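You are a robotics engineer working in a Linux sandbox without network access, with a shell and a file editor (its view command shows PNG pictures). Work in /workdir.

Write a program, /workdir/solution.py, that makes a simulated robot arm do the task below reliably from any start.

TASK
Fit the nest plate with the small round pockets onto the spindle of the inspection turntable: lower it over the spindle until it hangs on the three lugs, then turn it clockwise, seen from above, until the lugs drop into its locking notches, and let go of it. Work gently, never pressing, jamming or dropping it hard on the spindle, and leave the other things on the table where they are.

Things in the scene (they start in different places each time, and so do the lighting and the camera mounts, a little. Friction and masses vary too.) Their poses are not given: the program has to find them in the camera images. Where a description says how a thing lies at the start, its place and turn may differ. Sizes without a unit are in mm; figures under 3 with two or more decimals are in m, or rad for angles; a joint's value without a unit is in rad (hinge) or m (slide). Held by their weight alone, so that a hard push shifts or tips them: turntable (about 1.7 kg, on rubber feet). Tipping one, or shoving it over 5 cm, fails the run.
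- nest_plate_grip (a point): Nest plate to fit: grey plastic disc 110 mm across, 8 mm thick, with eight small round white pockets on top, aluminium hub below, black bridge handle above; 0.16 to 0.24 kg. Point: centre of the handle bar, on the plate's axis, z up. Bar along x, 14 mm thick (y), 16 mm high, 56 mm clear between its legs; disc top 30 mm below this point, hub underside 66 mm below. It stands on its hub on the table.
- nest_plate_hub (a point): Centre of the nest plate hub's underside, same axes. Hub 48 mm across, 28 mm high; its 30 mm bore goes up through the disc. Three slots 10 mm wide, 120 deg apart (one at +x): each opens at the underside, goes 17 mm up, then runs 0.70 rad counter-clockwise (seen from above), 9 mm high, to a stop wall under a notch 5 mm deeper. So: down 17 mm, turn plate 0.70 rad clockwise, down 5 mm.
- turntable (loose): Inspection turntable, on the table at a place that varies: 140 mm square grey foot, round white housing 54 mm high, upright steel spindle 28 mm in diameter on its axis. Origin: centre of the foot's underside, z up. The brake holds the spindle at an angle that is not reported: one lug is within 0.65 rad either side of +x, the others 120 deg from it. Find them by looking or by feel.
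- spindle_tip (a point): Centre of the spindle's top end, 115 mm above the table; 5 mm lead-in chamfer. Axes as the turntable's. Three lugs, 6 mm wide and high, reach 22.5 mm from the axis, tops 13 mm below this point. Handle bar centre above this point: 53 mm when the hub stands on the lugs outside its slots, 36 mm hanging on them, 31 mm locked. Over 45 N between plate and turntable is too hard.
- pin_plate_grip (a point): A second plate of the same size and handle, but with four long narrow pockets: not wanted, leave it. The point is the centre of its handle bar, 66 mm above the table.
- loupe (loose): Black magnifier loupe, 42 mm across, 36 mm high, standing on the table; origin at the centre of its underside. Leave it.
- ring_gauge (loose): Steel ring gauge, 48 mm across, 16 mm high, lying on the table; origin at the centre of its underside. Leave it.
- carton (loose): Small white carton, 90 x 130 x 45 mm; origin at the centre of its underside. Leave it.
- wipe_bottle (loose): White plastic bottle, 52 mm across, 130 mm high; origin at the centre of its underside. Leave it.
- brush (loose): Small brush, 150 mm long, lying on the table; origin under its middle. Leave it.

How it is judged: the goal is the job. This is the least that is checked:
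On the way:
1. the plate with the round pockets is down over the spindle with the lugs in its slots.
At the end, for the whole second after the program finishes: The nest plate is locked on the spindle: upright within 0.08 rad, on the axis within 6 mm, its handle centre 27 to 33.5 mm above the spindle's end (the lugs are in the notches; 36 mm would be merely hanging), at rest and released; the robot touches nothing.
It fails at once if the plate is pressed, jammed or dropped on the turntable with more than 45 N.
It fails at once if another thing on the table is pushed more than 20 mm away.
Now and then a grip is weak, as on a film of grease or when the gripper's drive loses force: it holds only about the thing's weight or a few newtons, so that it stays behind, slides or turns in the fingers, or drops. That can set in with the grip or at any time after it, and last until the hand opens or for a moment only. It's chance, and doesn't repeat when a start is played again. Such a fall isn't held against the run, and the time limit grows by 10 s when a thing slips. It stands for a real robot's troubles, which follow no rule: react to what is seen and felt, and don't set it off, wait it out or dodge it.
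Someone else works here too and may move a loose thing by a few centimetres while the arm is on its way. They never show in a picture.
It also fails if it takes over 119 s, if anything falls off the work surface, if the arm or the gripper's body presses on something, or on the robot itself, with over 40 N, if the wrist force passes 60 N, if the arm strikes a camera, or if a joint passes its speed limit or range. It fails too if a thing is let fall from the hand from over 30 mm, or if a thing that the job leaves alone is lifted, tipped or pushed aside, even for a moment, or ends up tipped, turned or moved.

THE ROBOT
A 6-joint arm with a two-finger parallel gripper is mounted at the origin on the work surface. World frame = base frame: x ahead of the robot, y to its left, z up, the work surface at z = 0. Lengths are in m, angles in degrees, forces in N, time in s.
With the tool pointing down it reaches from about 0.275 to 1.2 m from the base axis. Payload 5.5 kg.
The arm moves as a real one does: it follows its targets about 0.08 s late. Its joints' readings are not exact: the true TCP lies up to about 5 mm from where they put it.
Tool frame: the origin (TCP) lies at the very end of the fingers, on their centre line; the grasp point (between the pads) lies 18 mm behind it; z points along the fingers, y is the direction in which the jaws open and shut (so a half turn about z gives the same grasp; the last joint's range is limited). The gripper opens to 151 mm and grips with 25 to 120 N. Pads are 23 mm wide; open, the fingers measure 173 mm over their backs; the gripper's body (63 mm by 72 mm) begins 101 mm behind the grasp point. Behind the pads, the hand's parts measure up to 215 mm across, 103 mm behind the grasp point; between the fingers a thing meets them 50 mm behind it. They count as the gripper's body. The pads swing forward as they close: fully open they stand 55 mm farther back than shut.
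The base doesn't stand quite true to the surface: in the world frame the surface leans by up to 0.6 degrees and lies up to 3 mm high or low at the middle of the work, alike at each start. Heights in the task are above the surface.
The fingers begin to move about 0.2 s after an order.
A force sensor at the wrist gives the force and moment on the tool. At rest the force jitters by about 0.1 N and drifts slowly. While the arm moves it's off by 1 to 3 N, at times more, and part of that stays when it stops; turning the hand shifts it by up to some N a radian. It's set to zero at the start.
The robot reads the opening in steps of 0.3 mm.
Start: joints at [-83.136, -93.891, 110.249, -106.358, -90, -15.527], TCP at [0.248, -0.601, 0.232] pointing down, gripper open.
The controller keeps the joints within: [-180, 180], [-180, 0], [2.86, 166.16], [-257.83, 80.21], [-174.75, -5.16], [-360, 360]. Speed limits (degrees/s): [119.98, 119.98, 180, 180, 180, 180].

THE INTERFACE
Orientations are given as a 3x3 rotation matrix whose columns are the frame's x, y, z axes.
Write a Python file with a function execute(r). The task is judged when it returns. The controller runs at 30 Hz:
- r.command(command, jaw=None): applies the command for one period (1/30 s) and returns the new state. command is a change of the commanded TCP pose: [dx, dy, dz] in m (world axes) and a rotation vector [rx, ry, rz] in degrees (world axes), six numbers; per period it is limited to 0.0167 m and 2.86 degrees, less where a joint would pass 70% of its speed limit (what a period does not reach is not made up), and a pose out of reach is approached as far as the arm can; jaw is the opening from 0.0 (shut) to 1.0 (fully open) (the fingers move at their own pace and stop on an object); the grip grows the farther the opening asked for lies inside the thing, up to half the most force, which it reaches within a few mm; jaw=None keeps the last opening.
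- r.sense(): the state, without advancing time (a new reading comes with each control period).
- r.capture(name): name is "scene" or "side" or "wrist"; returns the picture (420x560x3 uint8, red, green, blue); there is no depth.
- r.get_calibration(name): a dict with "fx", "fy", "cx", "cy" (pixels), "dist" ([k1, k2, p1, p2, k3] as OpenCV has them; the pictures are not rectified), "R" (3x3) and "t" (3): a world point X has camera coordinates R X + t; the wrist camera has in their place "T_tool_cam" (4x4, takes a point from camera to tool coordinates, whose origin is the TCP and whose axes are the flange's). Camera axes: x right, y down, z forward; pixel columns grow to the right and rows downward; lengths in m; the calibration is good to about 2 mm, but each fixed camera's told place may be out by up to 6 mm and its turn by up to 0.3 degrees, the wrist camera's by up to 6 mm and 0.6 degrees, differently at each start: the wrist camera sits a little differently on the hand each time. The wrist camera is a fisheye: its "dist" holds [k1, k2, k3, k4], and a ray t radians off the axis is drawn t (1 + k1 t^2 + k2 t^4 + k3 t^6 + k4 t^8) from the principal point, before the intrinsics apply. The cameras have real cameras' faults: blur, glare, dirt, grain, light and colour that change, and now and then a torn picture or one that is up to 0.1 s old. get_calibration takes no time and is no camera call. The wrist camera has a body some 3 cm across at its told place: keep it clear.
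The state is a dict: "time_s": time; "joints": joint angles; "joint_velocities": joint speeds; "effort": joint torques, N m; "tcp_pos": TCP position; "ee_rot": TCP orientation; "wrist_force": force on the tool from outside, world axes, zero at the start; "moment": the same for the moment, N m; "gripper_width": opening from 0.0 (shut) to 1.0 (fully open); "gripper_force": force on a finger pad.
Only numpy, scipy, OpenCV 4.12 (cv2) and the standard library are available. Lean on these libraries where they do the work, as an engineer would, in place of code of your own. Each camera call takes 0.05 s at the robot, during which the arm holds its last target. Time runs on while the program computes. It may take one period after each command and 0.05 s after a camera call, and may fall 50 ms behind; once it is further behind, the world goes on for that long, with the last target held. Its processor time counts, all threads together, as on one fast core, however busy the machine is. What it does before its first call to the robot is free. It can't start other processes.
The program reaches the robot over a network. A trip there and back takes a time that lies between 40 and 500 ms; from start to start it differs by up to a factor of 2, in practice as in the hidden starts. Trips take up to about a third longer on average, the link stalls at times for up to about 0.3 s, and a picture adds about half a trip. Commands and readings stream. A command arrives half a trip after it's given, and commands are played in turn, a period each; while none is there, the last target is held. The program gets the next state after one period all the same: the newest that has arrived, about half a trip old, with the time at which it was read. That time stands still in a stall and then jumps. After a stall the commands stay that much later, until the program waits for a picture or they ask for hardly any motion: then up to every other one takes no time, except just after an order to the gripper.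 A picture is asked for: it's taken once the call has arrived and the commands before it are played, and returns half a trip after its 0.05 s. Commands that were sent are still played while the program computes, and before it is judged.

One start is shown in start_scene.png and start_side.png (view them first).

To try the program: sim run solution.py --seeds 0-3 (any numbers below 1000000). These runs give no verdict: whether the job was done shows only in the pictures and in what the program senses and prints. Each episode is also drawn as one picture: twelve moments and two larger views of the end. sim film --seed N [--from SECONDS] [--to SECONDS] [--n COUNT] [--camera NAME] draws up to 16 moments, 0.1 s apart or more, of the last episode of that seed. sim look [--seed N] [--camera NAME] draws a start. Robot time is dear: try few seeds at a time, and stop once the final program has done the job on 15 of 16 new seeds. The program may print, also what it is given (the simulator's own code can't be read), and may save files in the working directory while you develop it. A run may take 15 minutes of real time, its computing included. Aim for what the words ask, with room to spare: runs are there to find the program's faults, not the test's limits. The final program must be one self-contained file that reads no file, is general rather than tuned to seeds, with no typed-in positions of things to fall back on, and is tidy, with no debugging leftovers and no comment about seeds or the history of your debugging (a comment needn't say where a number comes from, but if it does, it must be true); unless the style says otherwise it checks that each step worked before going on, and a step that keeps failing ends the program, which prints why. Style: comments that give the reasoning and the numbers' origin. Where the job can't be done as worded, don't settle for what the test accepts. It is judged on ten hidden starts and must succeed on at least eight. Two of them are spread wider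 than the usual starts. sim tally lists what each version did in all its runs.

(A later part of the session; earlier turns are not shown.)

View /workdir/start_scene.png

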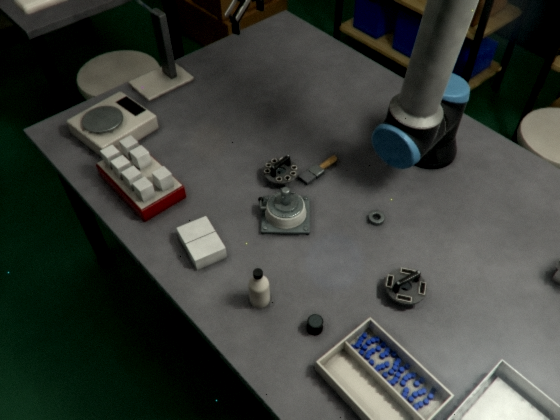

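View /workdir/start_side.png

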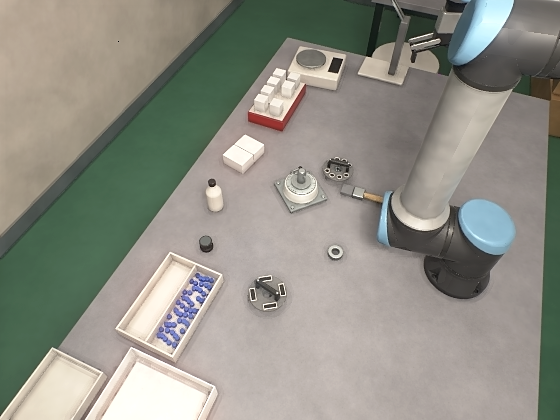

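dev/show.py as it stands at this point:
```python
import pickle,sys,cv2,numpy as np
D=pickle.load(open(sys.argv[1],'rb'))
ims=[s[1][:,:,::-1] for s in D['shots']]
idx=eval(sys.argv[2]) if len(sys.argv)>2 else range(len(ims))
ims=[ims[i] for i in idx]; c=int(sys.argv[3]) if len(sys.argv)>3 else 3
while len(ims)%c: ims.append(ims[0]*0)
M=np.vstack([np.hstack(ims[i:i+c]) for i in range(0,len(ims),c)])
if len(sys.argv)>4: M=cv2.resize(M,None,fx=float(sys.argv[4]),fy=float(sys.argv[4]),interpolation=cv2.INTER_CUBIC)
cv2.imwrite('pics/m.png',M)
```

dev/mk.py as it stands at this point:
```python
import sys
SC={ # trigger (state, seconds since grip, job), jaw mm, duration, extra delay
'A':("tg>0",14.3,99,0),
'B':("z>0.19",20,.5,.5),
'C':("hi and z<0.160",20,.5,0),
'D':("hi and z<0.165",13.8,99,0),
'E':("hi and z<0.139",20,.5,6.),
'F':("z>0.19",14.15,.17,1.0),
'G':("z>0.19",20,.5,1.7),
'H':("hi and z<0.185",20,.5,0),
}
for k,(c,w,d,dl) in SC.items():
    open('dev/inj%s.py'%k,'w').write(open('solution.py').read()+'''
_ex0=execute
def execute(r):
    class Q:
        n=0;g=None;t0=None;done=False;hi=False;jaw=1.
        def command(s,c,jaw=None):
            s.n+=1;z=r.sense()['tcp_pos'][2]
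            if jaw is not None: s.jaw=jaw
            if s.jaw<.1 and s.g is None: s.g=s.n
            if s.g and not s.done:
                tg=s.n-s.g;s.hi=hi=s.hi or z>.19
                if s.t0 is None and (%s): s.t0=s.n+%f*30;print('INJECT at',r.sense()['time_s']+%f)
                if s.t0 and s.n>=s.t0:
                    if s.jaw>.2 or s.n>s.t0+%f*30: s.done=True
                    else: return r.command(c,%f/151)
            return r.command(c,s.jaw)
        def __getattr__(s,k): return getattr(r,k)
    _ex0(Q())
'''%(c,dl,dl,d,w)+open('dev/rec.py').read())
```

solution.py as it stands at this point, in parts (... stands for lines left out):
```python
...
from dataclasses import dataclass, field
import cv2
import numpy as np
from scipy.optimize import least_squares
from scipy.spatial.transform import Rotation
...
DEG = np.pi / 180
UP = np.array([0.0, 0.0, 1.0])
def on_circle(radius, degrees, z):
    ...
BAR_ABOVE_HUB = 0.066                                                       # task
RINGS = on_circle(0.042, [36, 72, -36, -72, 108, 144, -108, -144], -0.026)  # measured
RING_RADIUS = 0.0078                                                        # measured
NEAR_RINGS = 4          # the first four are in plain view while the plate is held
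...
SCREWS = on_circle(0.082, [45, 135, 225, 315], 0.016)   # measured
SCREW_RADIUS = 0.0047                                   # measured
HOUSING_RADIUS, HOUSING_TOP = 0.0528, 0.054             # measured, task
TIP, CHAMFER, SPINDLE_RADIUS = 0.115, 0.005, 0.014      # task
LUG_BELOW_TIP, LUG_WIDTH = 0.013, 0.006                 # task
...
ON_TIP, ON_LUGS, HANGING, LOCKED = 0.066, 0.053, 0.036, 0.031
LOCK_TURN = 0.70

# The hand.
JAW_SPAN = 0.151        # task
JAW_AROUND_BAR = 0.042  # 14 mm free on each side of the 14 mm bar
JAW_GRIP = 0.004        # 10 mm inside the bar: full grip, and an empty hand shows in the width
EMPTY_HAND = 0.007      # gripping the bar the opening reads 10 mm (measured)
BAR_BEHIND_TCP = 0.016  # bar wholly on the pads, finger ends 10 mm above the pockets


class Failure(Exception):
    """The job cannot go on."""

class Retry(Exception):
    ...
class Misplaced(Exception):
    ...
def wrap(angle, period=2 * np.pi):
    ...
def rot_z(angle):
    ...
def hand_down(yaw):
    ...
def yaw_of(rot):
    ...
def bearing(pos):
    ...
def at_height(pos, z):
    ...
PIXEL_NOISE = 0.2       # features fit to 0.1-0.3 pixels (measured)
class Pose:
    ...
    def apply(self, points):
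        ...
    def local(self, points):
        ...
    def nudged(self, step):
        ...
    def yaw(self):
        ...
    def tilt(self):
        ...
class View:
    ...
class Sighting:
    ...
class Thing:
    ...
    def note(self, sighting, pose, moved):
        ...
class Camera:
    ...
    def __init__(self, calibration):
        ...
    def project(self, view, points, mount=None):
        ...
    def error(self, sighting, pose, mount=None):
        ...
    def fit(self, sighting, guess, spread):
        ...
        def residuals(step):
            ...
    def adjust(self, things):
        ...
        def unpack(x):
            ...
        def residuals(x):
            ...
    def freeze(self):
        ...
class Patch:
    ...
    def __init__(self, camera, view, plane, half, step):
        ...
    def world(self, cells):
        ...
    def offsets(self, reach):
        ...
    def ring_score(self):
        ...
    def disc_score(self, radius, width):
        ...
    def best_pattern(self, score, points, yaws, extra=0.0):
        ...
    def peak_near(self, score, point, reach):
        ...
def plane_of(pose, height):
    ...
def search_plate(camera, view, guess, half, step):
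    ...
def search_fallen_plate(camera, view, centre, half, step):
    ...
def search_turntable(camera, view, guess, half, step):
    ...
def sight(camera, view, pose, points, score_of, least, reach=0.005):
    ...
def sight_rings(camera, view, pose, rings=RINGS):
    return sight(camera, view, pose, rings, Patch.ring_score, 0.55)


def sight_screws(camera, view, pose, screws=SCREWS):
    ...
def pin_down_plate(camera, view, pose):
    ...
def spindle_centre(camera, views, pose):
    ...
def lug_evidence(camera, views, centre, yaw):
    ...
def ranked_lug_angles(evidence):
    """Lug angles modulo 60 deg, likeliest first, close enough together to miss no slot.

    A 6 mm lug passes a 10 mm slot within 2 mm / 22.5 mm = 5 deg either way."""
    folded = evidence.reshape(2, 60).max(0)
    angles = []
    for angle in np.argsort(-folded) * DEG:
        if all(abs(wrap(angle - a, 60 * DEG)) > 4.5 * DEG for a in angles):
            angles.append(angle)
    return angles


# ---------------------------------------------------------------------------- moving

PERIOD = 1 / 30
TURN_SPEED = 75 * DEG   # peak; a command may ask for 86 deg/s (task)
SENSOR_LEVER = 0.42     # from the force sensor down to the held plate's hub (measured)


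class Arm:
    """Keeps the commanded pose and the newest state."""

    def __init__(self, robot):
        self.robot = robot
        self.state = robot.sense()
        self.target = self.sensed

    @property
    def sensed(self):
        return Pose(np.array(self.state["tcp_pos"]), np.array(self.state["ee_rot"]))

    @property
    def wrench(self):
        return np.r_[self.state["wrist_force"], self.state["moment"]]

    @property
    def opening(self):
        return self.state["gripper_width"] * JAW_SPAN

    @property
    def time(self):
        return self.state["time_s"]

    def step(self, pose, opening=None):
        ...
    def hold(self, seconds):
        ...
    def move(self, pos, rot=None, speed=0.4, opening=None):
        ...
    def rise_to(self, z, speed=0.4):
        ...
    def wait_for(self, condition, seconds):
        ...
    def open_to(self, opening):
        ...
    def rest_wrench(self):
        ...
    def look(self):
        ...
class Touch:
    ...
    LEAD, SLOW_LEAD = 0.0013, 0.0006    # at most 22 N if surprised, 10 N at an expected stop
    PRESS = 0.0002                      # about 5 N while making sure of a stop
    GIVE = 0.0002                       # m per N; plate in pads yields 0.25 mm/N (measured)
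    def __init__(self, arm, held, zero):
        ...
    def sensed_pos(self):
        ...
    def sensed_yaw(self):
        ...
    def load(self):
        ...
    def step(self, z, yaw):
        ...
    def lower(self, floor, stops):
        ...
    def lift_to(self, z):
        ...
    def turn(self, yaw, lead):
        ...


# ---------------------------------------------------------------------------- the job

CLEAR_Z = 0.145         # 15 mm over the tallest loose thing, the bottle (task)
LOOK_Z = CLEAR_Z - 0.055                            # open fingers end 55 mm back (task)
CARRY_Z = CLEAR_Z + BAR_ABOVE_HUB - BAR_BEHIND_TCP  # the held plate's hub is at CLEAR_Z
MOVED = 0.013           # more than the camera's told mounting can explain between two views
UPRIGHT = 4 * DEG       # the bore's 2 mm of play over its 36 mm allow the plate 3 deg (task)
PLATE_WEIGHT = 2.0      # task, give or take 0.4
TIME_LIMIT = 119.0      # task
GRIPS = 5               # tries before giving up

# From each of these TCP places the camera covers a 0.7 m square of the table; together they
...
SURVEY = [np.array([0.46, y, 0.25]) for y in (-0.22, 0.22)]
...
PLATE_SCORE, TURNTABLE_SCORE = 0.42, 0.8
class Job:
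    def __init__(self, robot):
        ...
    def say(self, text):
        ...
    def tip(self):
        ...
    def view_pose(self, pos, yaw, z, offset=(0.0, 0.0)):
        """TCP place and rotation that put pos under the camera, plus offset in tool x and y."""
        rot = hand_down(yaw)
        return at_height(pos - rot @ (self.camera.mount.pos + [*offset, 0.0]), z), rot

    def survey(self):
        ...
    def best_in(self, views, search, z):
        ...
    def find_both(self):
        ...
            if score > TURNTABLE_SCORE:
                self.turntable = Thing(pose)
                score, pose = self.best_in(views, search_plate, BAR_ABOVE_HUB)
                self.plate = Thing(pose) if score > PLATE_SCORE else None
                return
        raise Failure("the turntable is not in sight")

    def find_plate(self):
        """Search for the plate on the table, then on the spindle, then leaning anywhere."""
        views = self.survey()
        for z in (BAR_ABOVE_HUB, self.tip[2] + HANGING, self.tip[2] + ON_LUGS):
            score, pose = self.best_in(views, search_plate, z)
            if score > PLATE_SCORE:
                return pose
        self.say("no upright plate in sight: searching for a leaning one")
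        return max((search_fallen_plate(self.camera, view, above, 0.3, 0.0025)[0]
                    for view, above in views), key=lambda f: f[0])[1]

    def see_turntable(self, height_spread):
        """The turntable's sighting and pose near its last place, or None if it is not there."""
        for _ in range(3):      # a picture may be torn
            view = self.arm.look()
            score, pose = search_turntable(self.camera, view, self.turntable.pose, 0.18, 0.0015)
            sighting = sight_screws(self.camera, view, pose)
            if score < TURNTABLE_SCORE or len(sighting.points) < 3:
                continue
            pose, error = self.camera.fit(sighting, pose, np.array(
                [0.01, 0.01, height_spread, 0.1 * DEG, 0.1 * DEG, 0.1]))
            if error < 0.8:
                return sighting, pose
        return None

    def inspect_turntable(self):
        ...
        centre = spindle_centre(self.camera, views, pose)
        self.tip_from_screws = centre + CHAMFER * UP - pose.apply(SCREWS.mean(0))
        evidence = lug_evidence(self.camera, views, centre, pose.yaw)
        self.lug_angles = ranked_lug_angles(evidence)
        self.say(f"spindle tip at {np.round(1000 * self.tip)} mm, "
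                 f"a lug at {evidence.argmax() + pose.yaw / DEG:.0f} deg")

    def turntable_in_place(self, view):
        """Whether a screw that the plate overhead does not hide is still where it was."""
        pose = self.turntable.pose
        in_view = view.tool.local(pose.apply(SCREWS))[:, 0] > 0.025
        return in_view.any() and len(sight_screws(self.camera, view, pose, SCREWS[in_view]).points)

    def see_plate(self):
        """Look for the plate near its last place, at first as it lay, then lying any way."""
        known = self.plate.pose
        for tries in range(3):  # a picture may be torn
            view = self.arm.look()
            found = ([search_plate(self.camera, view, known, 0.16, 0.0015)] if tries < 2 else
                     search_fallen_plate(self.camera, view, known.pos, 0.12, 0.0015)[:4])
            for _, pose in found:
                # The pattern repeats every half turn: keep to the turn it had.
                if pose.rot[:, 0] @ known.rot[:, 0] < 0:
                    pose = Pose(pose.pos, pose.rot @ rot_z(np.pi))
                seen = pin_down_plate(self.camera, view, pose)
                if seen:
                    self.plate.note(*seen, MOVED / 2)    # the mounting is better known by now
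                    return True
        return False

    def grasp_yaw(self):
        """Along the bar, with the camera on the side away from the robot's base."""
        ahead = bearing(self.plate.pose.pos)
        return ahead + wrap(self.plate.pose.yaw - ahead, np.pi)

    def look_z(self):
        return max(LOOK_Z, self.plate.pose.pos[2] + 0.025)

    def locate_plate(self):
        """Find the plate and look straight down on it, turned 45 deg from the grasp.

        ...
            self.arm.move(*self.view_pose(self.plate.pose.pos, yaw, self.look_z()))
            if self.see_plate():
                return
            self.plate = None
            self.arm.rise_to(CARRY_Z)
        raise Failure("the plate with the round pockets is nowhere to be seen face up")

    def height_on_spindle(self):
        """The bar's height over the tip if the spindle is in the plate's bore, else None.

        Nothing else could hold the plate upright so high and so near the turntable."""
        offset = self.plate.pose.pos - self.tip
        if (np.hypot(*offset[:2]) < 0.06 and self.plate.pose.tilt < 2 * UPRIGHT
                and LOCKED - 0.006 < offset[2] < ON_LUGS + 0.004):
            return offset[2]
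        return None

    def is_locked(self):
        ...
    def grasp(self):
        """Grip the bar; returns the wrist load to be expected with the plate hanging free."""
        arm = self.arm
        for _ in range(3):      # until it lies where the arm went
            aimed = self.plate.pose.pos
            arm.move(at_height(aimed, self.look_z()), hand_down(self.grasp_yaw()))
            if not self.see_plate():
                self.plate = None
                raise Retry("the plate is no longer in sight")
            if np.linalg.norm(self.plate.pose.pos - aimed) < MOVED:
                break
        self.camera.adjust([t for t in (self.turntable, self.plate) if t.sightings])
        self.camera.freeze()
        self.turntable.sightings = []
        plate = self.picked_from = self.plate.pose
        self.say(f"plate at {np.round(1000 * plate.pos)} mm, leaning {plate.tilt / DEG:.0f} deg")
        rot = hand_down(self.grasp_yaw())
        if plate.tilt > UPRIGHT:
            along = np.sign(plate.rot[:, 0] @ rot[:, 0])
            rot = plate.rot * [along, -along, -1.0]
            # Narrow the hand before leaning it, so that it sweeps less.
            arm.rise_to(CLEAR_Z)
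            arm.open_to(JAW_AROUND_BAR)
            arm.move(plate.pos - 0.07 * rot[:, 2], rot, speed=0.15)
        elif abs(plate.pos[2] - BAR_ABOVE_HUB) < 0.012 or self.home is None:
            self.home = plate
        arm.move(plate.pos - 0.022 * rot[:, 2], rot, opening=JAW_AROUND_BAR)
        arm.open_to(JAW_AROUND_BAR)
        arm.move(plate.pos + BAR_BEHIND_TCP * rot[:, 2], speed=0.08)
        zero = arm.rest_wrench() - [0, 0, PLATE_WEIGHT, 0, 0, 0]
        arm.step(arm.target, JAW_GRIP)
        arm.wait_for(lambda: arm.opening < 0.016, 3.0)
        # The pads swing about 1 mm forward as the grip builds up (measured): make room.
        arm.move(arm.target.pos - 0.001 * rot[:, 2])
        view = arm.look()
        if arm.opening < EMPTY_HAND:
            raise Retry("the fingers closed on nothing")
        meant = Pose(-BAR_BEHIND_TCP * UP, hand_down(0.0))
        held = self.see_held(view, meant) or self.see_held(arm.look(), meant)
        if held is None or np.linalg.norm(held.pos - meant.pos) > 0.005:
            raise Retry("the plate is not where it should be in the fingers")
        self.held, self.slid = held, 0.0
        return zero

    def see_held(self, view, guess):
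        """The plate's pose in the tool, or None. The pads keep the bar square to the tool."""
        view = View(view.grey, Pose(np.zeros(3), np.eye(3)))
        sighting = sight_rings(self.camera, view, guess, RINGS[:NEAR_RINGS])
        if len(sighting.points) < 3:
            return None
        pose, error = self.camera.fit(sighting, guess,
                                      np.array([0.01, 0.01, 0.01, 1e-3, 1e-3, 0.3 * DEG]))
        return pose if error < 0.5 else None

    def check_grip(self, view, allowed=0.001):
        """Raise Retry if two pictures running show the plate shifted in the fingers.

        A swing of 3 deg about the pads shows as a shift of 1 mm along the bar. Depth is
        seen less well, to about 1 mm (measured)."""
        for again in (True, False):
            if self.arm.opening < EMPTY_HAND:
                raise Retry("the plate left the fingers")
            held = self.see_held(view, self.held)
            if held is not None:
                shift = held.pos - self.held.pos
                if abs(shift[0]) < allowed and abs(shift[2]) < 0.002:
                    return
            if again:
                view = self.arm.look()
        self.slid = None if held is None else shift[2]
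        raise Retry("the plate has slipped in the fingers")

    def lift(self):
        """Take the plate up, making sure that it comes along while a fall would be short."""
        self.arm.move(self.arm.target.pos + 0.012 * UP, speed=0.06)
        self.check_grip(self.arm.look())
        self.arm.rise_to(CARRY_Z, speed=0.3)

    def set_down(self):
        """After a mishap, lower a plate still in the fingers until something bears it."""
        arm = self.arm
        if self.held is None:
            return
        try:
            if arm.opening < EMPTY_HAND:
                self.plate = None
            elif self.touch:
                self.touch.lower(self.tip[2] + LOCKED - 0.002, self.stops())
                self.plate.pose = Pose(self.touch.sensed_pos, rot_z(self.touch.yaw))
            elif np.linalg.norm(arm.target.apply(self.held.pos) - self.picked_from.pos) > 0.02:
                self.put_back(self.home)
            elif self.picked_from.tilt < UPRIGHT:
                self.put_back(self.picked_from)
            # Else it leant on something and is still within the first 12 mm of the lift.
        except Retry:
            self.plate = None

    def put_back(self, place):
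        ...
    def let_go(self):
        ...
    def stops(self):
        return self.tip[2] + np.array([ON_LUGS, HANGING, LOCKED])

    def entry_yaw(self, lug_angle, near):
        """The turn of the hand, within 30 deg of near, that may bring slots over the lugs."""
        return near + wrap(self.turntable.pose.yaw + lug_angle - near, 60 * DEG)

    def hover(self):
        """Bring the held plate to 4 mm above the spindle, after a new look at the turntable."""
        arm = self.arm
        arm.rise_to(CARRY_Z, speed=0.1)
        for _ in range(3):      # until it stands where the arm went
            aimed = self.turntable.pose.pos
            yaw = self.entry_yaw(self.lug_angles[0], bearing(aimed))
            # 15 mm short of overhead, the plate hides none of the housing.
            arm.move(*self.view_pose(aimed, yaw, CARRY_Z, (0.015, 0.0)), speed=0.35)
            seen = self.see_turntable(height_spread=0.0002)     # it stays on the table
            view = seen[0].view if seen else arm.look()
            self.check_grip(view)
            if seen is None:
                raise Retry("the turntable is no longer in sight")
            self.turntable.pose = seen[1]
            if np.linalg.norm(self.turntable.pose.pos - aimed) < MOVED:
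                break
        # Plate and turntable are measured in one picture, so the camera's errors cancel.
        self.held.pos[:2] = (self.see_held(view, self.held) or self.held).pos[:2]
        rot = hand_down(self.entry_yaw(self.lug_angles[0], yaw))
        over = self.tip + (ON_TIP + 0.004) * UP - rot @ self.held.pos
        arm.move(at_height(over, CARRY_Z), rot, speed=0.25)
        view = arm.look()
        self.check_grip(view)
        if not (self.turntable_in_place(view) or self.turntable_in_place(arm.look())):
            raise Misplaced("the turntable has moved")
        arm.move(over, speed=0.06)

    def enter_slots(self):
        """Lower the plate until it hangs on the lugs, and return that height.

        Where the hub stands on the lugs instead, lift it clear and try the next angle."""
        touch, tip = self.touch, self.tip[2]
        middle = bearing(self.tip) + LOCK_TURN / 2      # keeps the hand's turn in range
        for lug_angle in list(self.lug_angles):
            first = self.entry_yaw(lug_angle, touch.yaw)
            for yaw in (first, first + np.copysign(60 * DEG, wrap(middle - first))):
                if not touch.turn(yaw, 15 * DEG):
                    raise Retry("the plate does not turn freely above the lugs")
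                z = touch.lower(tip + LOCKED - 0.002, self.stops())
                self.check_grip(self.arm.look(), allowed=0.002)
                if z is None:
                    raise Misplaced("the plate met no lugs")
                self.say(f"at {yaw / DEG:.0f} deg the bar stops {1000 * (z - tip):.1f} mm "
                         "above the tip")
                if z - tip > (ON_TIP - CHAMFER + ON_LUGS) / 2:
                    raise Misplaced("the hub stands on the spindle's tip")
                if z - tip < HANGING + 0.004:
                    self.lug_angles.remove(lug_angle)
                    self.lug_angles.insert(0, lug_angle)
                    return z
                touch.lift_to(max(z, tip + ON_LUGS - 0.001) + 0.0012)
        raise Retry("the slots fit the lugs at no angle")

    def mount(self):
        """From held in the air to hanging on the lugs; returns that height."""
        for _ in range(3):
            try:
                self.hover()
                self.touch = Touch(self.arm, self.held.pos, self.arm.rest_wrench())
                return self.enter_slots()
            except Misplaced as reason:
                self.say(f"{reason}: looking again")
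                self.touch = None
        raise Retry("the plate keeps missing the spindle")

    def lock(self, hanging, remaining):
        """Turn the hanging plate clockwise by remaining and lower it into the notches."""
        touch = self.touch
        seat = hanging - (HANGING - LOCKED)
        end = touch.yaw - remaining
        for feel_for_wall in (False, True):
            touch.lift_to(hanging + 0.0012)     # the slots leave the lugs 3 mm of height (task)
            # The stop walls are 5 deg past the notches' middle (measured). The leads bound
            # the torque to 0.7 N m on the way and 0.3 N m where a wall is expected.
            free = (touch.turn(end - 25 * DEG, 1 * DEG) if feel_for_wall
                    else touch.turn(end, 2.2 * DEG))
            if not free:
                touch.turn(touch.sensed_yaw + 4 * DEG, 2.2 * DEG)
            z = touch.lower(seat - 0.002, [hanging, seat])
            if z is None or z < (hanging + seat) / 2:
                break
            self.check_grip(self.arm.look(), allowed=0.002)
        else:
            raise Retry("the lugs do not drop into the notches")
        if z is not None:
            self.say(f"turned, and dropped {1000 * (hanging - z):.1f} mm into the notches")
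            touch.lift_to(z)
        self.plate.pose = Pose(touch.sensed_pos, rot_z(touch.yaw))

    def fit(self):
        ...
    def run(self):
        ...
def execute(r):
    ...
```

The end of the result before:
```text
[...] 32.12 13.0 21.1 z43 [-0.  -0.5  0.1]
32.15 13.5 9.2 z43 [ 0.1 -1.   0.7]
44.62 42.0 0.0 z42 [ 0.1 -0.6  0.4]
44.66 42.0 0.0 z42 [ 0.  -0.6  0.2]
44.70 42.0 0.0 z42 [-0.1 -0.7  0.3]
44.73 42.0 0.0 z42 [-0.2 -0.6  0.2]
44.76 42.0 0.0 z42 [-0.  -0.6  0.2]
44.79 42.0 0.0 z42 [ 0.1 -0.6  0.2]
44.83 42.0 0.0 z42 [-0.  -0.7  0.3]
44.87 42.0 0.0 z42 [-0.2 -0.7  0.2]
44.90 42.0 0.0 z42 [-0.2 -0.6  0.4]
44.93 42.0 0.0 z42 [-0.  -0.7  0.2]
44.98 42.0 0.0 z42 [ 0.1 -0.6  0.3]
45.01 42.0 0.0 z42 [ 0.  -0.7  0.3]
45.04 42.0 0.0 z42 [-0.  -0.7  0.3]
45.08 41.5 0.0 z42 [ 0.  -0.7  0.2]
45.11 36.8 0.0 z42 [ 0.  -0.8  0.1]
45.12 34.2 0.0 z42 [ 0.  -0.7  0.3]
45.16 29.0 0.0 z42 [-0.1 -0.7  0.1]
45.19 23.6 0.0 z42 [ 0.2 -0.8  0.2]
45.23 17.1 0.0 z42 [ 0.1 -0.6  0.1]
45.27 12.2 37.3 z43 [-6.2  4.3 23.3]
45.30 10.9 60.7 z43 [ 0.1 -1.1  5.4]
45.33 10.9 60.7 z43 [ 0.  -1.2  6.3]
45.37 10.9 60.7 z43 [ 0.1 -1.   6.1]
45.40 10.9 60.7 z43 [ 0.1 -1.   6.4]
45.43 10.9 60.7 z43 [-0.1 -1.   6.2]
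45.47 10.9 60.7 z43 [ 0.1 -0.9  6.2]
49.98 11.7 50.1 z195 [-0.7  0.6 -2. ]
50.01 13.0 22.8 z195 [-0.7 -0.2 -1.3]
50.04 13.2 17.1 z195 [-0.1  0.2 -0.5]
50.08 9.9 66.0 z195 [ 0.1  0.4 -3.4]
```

```bash
cd /workdir; python3 - <<'E'
s=open('solution.py').read()
def rep(a,b):
    global s
    assert s.count(a)==1,(s.count(a),a); s=s.replace(a,b)
rep('''        return at_height(pos - rot @ (self.camera.mount.pos + [*offset, 0.0]), z), rot
''','''        tcp = pos - rot @ (self.camera.mount.pos + [*offset, 0.0])
        return at_height(tcp * max(1.0, NEAREST / np.hypot(*tcp[:2])), z), rot
''')
rep('''MOVED = 0.013 ''','''NEAREST = 0.29          # to the base's axis; the arm reaches in to 0.275 (task)
MOVED = 0.013 ''')
a=s.index('    def look_z');b=s.index('    def height_on_spindle')
s=s[:a]+'''    def look_pose(self, last):
        """Where to look at the plate from: first, or last before the grasp."""
        plate, yaw = self.plate.pose, self.grasp_yaw()
        z = max(LOOK_Z, plate.pos[2] + 0.025)
        if plate.tilt > 3 * UPRIGHT:
            # From overhead the handle hides a leaning plate's rings. Go most of the way to
            # its axis (the camera is 0.25 m higher), with the fingers out of the line of sight.
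            axis, ahead = plate.rot[:, 2], bearing(plate.pos)
            yaw = ahead + wrap(bearing(axis) + np.pi / 2 - ahead, np.pi)
            return self.view_pose(plate.pos + (0.8 if last else 0.6) * 0.25 * axis / axis[2], yaw, z)
        if last:
            return at_height(plate.pos, z), hand_down(yaw)
        # Two turns of the hand, here too, help to find the camera's mounting.
        yaw += np.copysign(45 * DEG, wrap(self.arm.target.yaw - yaw))
        return self.view_pose(plate.pos, yaw, z)

    def locate_plate(self):
        """Take a close look at the plate, searching for it first if need be."""
        for _ in range(3):
            self.plate = Thing(self.plate.pose if self.plate else self.find_plate())
            self.arm.move(*self.look_pose(last=False))
            if self.see_plate():
                return
            self.plate = None
            self.arm.rise_to(CARRY_Z)
        raise Failure("the plate with the round pockets is nowhere to be seen face up")

'''+s[b:]
rep("arm.move(at_height(aimed, self.look_z()), hand_down(self.grasp_yaw()))","arm.move(*self.look_pose(last=True))")
rep('''            # Narrow the hand before leaning it, so that it sweeps less.
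            arm.rise_to(CLEAR_Z)
            arm.open_to(JAW_AROUND_BAR)
            arm.move(plate.pos - 0.07 * rot[:, 2], rot, speed=0.15)
''','''            if np.hypot(*(plate.pos - SENSOR_LEVER * rot[:, 2])[:2]) < NEAREST - 0.04:
                raise Failure("the plate leans towards the base, where the wrist cannot go")
            # Narrow the hand, lean it above everything, then come down along the plate's axis.
            arm.rise_to(CLEAR_Z + 0.015)
            arm.open_to(JAW_AROUND_BAR)
            back = max(0.03, (arm.target.pos[2] - plate.pos[2]) / plate.rot[2, 2])
            arm.move(plate.pos - back * rot[:, 2], rot, speed=0.25)
''')
a=s.index('        arm.step(arm.target, JAW_GRIP)');b=s.index('        meant = Pose(')
s=s[:a]+'''        view = self.close()
'''+s[b:]
rep('''    def see_held(self''','''    def close(self):
        """Close on the bar until the grip is firm; returns a view of it."""
        arm, around = self.arm, self.arm.target
        for _ in range(3):
            # Ease the grip on, backing off by the 1 mm that the pads swing forward (measured).
            for u in np.linspace(0, 1, 18):
                arm.step(Pose(around.pos - 0.001 * u * around.rot[:, 2], around.rot),
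                         0.018 + u * (JAW_GRIP - 0.018))
            arm.hold(0.1)
            view = arm.look()
            if arm.opening < EMPTY_HAND:
                raise Retry("the fingers closed on nothing")
            if arm.grip > FIRM_GRIP:
                return view
            self.say(f"the grip is weak, {arm.grip:.0f} N: closing anew")
            arm.open_to(JAW_AROUND_BAR)
            arm.move(around.pos)
        raise Retry("the grip stays weak")

    def see_held(self''')
rep('''    @property
    def time(self):''','''    @property
    def grip(self):
        return self.state["gripper_force"]

    @property
    def time(self):''')
rep('''EMPTY_HAND = 0.007 ''','''FIRM_GRIP = 30.0        # half of what a sound grip reads (measured)
EMPTY_HAND = 0.007 ''')
a=s.index('    def check_grip');b=s.index('    def set_down')
s=s[:a]+'''    def check_grip(self, view):
        """Raise Retry if two pictures running show the plate shifted in the fingers.

        A swing of 3 deg about the pads shows as a shift of 1 mm along the bar; on the
        spindle, contact adds up to as much again. Depth is seen to about 1 mm (measured)."""
        allowed = 0.002 if self.touch else 0.001
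        slides = []
        for again in (True, False):
            if self.arm.opening < EMPTY_HAND:
                raise Retry("the plate left the fingers")
            held = self.see_held(view, self.held)
            self.slid = None if held is None else held.pos[2] - self.held.pos[2]
            if held is not None and abs(held.pos[0] - self.held.pos[0]) < allowed:
                if abs(self.slid) < 0.002:
                    return
                slides.append(self.slid)
            if again:
                view = self.arm.look()
        # In the air, a straight slide that has ended does no harm while the grip is firm
        # and the 16 mm high bar is still wholly on the pads.
        if (not self.touch and len(slides) == 2 and np.ptp(slides) < 0.001
                and self.arm.grip > FIRM_GRIP and held.pos[2] < -0.008):
            self.say(f"the plate has slid {1000 * self.slid:.0f} mm but is held firmly again")
            self.held, self.slid = held, 0.0
            return
        raise Retry("the plate has slipped in the fingers")

    def lift(self):
        """Take the plate up, making sure that it comes along while a fall would be short."""
        self.arm.move(self.arm.target.pos + 0.012 * UP, speed=0.06)
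        self.check_grip(self.arm.look())
        if self.arm.grip < FIRM_GRIP:
            raise Retry("the grip has gone weak")
        self.arm.rise_to(CARRY_Z, speed=0.3)

'''+s[b:]
s=s.replace("self.arm.look(), allowed=0.002)","self.arm.look())")
rep('''        self.held.pos[:2] = (self.see_held(view, self.held) or self.held).pos[:2]
        rot = hand_down(self.entry_yaw(self.lug_angles[0], yaw))
        over = self.tip + (ON_TIP + 0.004) * UP - rot @ self.held.pos
        arm.move(at_height(over, CARRY_Z), rot, speed=0.25)
''','''        rot = hand_down(self.entry_yaw(self.lug_angles[0], yaw))
        arm.move(at_height(self.tip - rot @ self.held.pos, CARRY_Z), rot, speed=0.25)
''')
rep('''        # Plate and turntable are measured in one picture, so the camera's errors cancel.
''','''        # Plate and turntable were measured by the same camera, so its errors mostly cancel.
''')
rep("        arm.move(over, speed=0.06)","        arm.move(self.tip + (ON_TIP + 0.004) * UP - rot @ self.held.pos, speed=0.06)")
rep('''        return max((search_fallen_plate(self.camera, view, above, 0.3, 0.0025)[0]
                    for view, above in views), key=lambda f: f[0])[1]
''','''        _, pose, view = max(((*search_fallen_plate(self.camera, view, above, 0.3, 0.0025)[0], view)
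                             for view, above in views), key=lambda f: f[0])
        seen = pin_down_plate(self.camera, view, pose)
        return seen[1] if seen else pose
''')
rep("return sight(camera, view, pose, rings, Patch.ring_score, 0.55)","return sight(camera, view, pose, rings, Patch.ring_score, 0.5)")
open('solution.py','w').write(s)
E
sed -i "s/if s.jaw<.1 and s.g is None/if s.jaw<.03 and s.g is None/" dev/mk.py
python3 dev/mk.py; for p in B:11 G:14 F:15 E:16 H:17; do sim run dev/inj${p%:*}.py --seeds ${p#*:} > ${p%:*}.txt; done; cat ?.txt; rm ?.txt
```

```text
seed 11: ran (83.08 s, 0.4 s of it while the program computed)
  peaks (forces smoothed over 0.04 s; joint_speed as a share of its limit): {'wrist_N': 9.11, 'joint_speed': 0.54}
  printed:
     12.1 s  spindle tip at [452. -98. 110.] mm, a lug at 28 deg
     15.9 s  plate at [ 545. -267.   60.] mm, leaning 0 deg
    INJECT at 23.1583
     24.6 s  the plate left the fingers: starting on a new grip
     35.6 s  plate at [356. -36.  60.] mm, leaning 0 deg
     53.2 s  at -32 deg the bar stops 53.2 mm above the tip
     64.2 s  at 28 deg the bar stops 36.3 mm above the tip
     77.1 s  turned, and dropped 5.1 mm into the notches
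     81.5 s  done: locked, the bar 30.0 mm above the tip
    data/r_219741480.pkl
seed 11 drawn, picture: /workdir/pics/film_35_11.png
1 run
seed 16: ran (64.19 s, 0.28 s of it while the program computed)
  peaks (forces smoothed over 0.04 s; joint_speed as a share of its limit): {'wrist_N': 9.65, 'joint_speed': 0.53}; upsets: ['nest_plate was moved 20 mm at 5.8 s']
  printed:
     11.6 s  spindle tip at [483.  77. 116.] mm, a lug at 44 deg
     15.9 s  plate at [401. 371.  69.] mm, leaning 0 deg
     34.4 s  at -16 deg the bar stops 53.1 mm above the tip
    INJECT at 49.65
     45.8 s  at 44 deg the bar stops 36.1 mm above the tip
     57.8 s  the plate has slipped in the fingers: starting on a new grip
     62.6 s  done: locked, the bar 30.6 mm above the tip
    data/r_220217965.pkl
seed 16 drawn, picture: /workdir/pics/film_38_16.png
1 run
seed 15: ran (68.52 s, 7.4 s of it while the program computed)
  peaks (forces smoothed over 0.04 s; joint_speed as a share of its limit): {'wrist_N': 5.8, 'joint_speed': 0.46}
  printed:
     10.9 s  spindle tip at [586. 145. 117.] mm, a lug at 73 deg
     15.9 s  plate at [ 469. -399.   64.] mm, leaning 0 deg
     19.8 s  the grip is weak, 4 N: closing anew
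    INJECT at 25.0667
     27.1 s  the plate left the fingers: starting on a new grip
     33.2 s  no upright plate in sight: searching for a leaning one
     45.7 s  no upright plate in sight: searching for a leaning one
     59.4 s  no upright plate in sight: searching for a leaning one
     67.0 s  stopped: the plate with the round pockets is nowhere to be seen face up
    data/r_220065985.pkl
seed 15 drawn, picture: /workdir/pics/film_37_15.png
1 run
seed 14: ran (64.37 s, 7.38 s of it while the program computed)
  peaks (forces smoothed over 0.04 s; joint_speed as a share of its limit): {'wrist_N': 6.46, 'joint_speed': 0.46}
  printed:
     10.8 s  spindle tip at [608.  71. 114.] mm, a lug at 62 deg
     14.4 s  plate at [540. 263.  67.] mm, leaning 0 deg
    INJECT at 22.2333
     23.9 s  the plate left the fingers: starting on a new grip
     30.3 s  no upright plate in sight: searching for a leaning one
     43.6 s  no upright plate in sight: searching for a leaning one
     55.6 s  no upright plate in sight: searching for a leaning one
     62.9 s  stopped: the plate with the round pockets is nowhere to be seen face up
    data/r_219894547.pkl
seed 14 drawn, picture: /workdir/pics/film_36_14.png
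1 run
seed 17: ran (55.83 s, 0.56 s of it while the program computed)
  peaks (forces smoothed over 0.04 s; joint_speed as a share of its limit): {'wrist_N': 6.55, 'joint_speed': 0.53}
  printed:
     11.6 s  spindle tip at [469.  -1. 115.] mm, a lug at 66 deg
     15.7 s  plate at [ 404. -389.   64.] mm, leaning 0 deg
    INJECT at 25.6667
     26.7 s  the plate left the fingers: starting on a new grip
     36.3 s  plate at [469.  -4. 152.] mm, leaning 0 deg
     50.4 s  turned, and dropped 5.0 mm into the notches
     54.3 s  done: locked, the bar 30.5 mm above the tip
    data/r_220351071.pkl
seed 17 drawn, picture: /workdir/pics/film_39_17.png
1 run
```

```bash
cd /workdir; python3 - <<'E'
import cv2,numpy as np
cv2.imwrite('pics/m.png',np.vstack([cv2.resize(cv2.imread(f)[675:],None,fx=1.4,fy=1.4,interpolation=2) for f in('pics/film_37_15.png','pics/film_36_14.png')]))
E
```

View /workdir/pics/m.png

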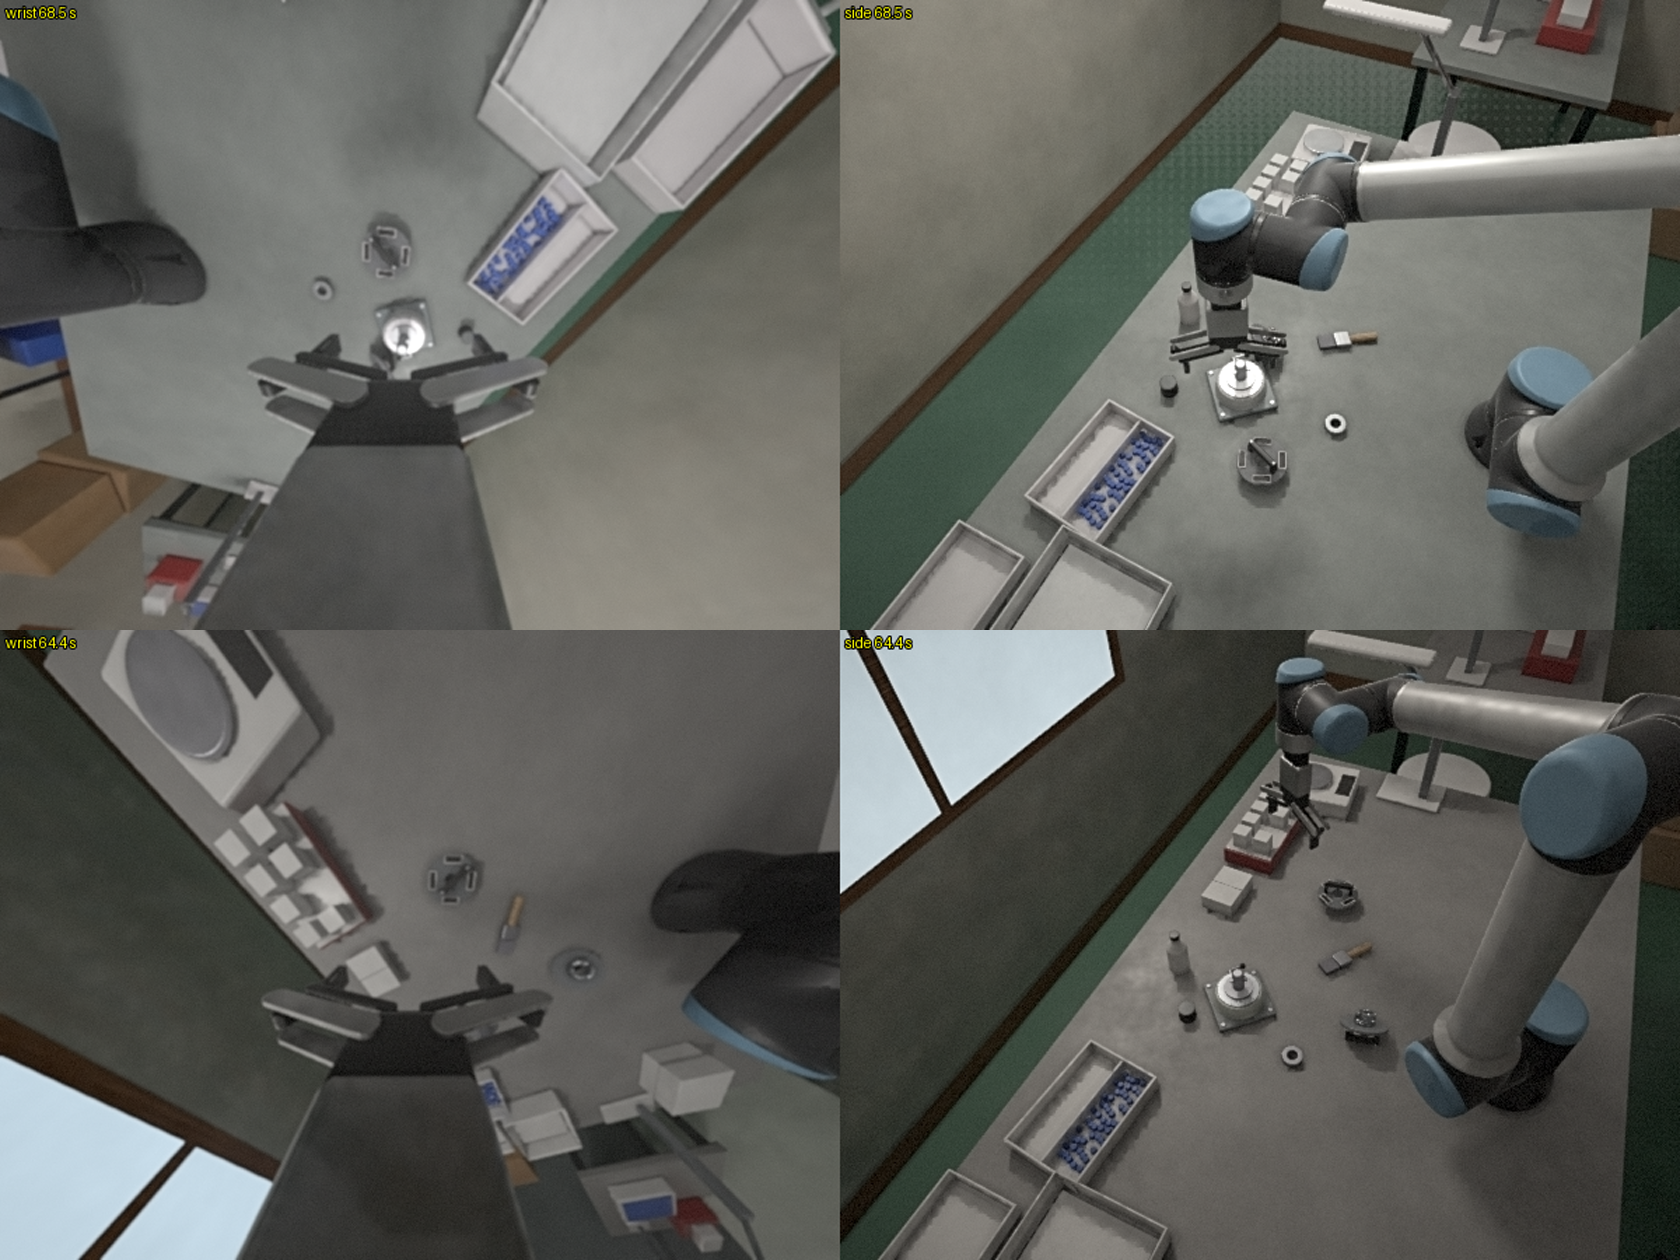

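```bash
cd /workdir; python3 dev/show.py data/r_220065985.pkl "[12,13,14,17]" 2 1.6
```

View /workdir/pics/m.png

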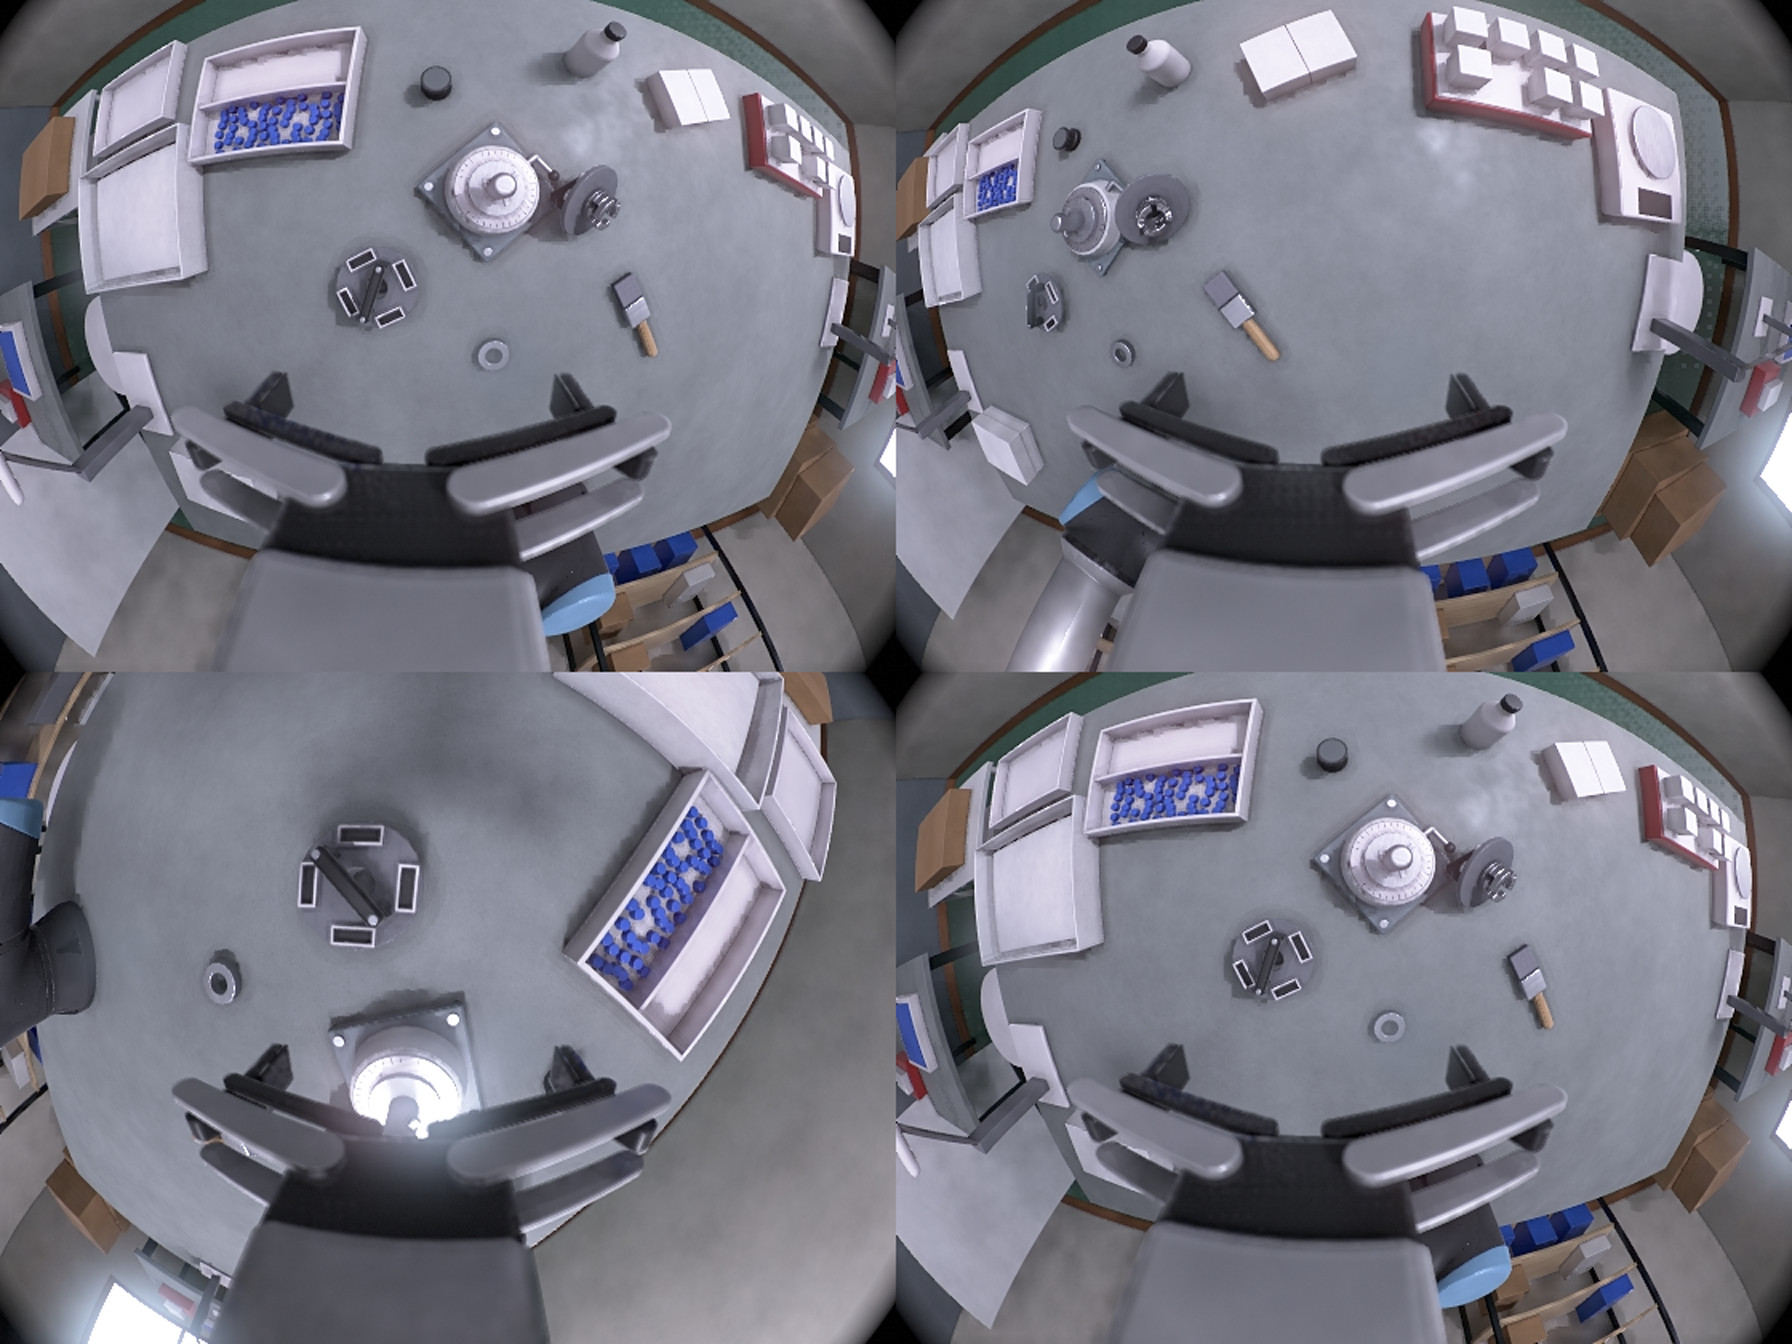

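```bash
cd /workdir; python3 - <<'E'
s=open('solution.py').read()
def rep(a,b):
    global s
    assert s.count(a)==1,(s.count(a),a); s=s.replace(a,b)
def between(a,b,new):
    global s
    i=s.index(a);j=s.index(b,i);s=s[:i]+new+s[j:]
between('    def check_grip','    def lift(self)','''    def check_grip(self, view, may_slide=False):
        """Raise Retry if two pictures running show the plate shifted in the fingers.

        A swing of 3 deg about the pads shows as a shift of 1 mm along the bar; on the
        spindle, contact adds up to as much again. Depth is seen to about 1 mm (measured).
        With may_slide, a straight slide down the fingers is only taken note of."""
        allowed = 0.002 if self.touch else 0.0012
        for again in (True, False):
            if self.arm.opening < EMPTY_HAND:
                raise Retry("the plate left the fingers")
            held = self.see_held(view, self.held)
            self.slid = None if held is None else held.pos[2] - self.held.pos[2]
            if held is not None and abs(held.pos[0] - self.held.pos[0]) < allowed:
                if abs(self.slid) < 0.002:
                    return
                if may_slide and self.slid > 0:
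                    self.say(f"the plate has slid {1000 * self.slid:.0f} mm down the fingers")
                    self.held, self.slid = held, 0.0
                    return
            if again:
                view = self.arm.look()
        raise Retry("the plate has slipped in the fingers")

''')
between('    def hover(self)','    def enter_slots','''    def refind_turntable(self):
        """Look at the turntable from beside it, plate in hand; whether it had stayed put."""
        before = self.turntable.pose.pos
        for _ in range(3):      # until it stands where the arm went
            aimed = self.turntable.pose.pos
            # With the camera 15 mm past overhead, the plate hides none of the housing.
            self.arm.move(*self.view_pose(aimed, bearing(aimed), CARRY_Z, (0.015, 0.0)))
            seen = self.see_turntable(height_spread=0.0002)     # it stays on the table
            if seen is None:
                raise Retry("the turntable is no longer in sight")
            self.turntable.pose = seen[1]
            if np.linalg.norm(seen[1].pos - aimed) < MOVED:
                break
        return np.linalg.norm(self.turntable.pose.pos - before) < 0.003

    def hover(self, confirmed):
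        """Bring the held plate to 4 mm above the spindle.

        Unless its place has just been confirmed, the turntable must be seen there."""
        arm = self.arm
        rot = hand_down(self.entry_yaw(self.lug_angles[0], bearing(self.tip)))
        arm.move(at_height(self.tip - rot @ self.held.pos, CARRY_Z), rot)
        view = arm.look()
        # For a sliding plate the spindle is by now the nearest support.
        self.check_grip(view, may_slide=True)
        if not (confirmed or self.turntable_in_place(view) or self.turntable_in_place(arm.look())):
            raise Misplaced("the turntable is not where it was")
        arm.move(self.tip + (ON_TIP + 0.004) * UP - rot @ self.held.pos, speed=0.06)

''')
between('    def mount(self)','    def lock(','''    def mount(self):
        """From held in the air to hanging on the lugs; returns that height."""
        confirmed = False
        for _ in range(3):
            try:
                self.hover(confirmed)
                self.touch = Touch(self.arm, self.held.pos, self.arm.rest_wrench())
                return self.enter_slots()
            except Misplaced as reason:
                self.say(f"{reason}: looking again")
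                self.touch = None
                self.arm.rise_to(CARRY_Z, speed=0.1)
                confirmed = self.refind_turntable()
        raise Retry("the plate keeps missing the spindle")

''')
between('    def turntable_in_place','    def see_plate','''    def turntable_in_place(self, view):
        """Whether a screw that the plate overhead does not hide is still where it was.

        1.5 pixels are about 3 mm there, half of what the chamfer and the bore's play catch."""
        pose = self.turntable.pose
        screws = SCREWS[view.tool.local(pose.apply(SCREWS))[:, 0] > 0.025]
        if len(screws) == 0:
            return False
        errors = self.camera.error(sight_screws(self.camera, view, pose, screws), pose)
        print("ERR", errors.round(2))
        return bool(np.any(np.hypot(errors[::2], errors[1::2]) < 1.5))

''')
between('    def find_plate','    def see_turntable','''    def find_plate(self):
        """Search on the table, on the spindle, then leaning anywhere; the pose or None."""
        views = self.survey()
        for z in (BAR_ABOVE_HUB, self.tip[2] + HANGING, self.tip[2] + ON_LUGS):
            score, pose = self.best_in(views, search_plate, z)
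            if score > PLATE_SCORE:
                return pose
        self.say("no upright plate in sight: searching for a leaning one")
        for view, above in views:
            score, pose = search_fallen_plate(self.camera, view, above, 0.3, 0.0025)[0]
            seen = pin_down_plate(self.camera, view, pose)
            if seen:
                return seen[1]
            if score > PLATE_SCORE + 0.1:   # among so many guesses, chance scores higher too
                return pose
        return None

''')
rep('''            self.plate = Thing(self.plate.pose if self.plate else self.find_plate())
''','''            pose = self.plate.pose if self.plate else self.find_plate()
            if pose is None:
                continue
            self.plate = Thing(pose)
''')
rep("self.arm.rise_to(CARRY_Z, speed=0.3)","self.arm.rise_to(CARRY_Z)")
open('solution.py','w').write(s)
E
sed -i "s/^'F':.*/'F':(\"z>0.19\",14.15,.07,.3),/; s/^'B':.*/'B':(\"z>0.19\",20,.5,.25),/" dev/mk.py
python3 dev/mk.py; for p in B:11 F:15 B:18; do sim run dev/inj${p%:*}.py --seeds ${p#*:} ; done
```

```text
seed 11: ran (44.83 s, 5.94 s of it while the program computed)
  peaks (forces smoothed over 0.04 s; joint_speed as a share of its limit): {'wrist_N': 4.96, 'joint_speed': 0.55}
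  printed:
     12.0 s  spindle tip at [452. -98. 110.] mm, a lug at 29 deg
     15.8 s  plate at [ 545. -267.   60.] mm, leaning 0 deg
    INJECT at 22.8667
     24.3 s  the plate left the fingers: starting on a new grip
     30.9 s  no upright plate in sight: searching for a leaning one
     37.3 s  no upright plate in sight: searching for a leaning one
     42.0 s  no upright plate in sight: searching for a leaning one
     42.0 s  stopped: the plate with the round pockets is nowhere to be seen face up
    data/r_220553052.pkl
seed 11 drawn, picture: /workdir/pics/film_40_11.png
1 run
seed 15: ran (53.43 s, 0.66 s of it while the program computed)
  peaks (forces smoothed over 0.04 s; joint_speed as a share of its limit): {'wrist_N': 7.82, 'joint_speed': 0.46}
  printed:
     10.9 s  spindle tip at [586. 145. 117.] mm, a lug at 73 deg
     16.1 s  plate at [ 469. -399.   64.] mm, leaning 0 deg
    INJECT at 22.5
     25.3 s  the plate has slid 14 mm down the fingers
    ERR [-0.89 -0.36]
     37.3 s  at 14 deg the bar stops 36.3 mm above the tip
     47.8 s  turned, and dropped 5.0 mm into the notches
     51.9 s  done: locked, the bar 30.5 mm above the tip
    data/r_220649621.pkl
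seed 15 drawn, picture: /workdir/pics/film_41_15.png
1 run
seed 18: ran (66.95 s, 0.46 s of it while the program computed)
  peaks (forces smoothed over 0.04 s; joint_speed as a share of its limit): {'wrist_N': 6.18, 'joint_speed': 0.55}; upsets: ['nest_plate was moved 35 mm at 12.5 s']
  printed:
     11.3 s  spindle tip at [449. -90. 116.] mm, a lug at 81 deg
     15.1 s  plate at [539. 381.  71.] mm, leaning 0 deg
    INJECT at 21.2083
     23.3 s  the plate left the fingers: starting on a new grip
     32.5 s  plate at [507. 213.  69.] mm, leaning 0 deg
    ERR [-0.41  0.   -0.01 -0.05]
     51.4 s  at -40 deg the bar stops 35.9 mm above the tip
     61.5 s  turned, and dropped 5.0 mm into the notches
     65.5 s  done: locked, the bar 30.5 mm above the tip
    data/r_220785657.pkl
seed 18 drawn, picture: /workdir/pics/film_42_18.png
1 run
```

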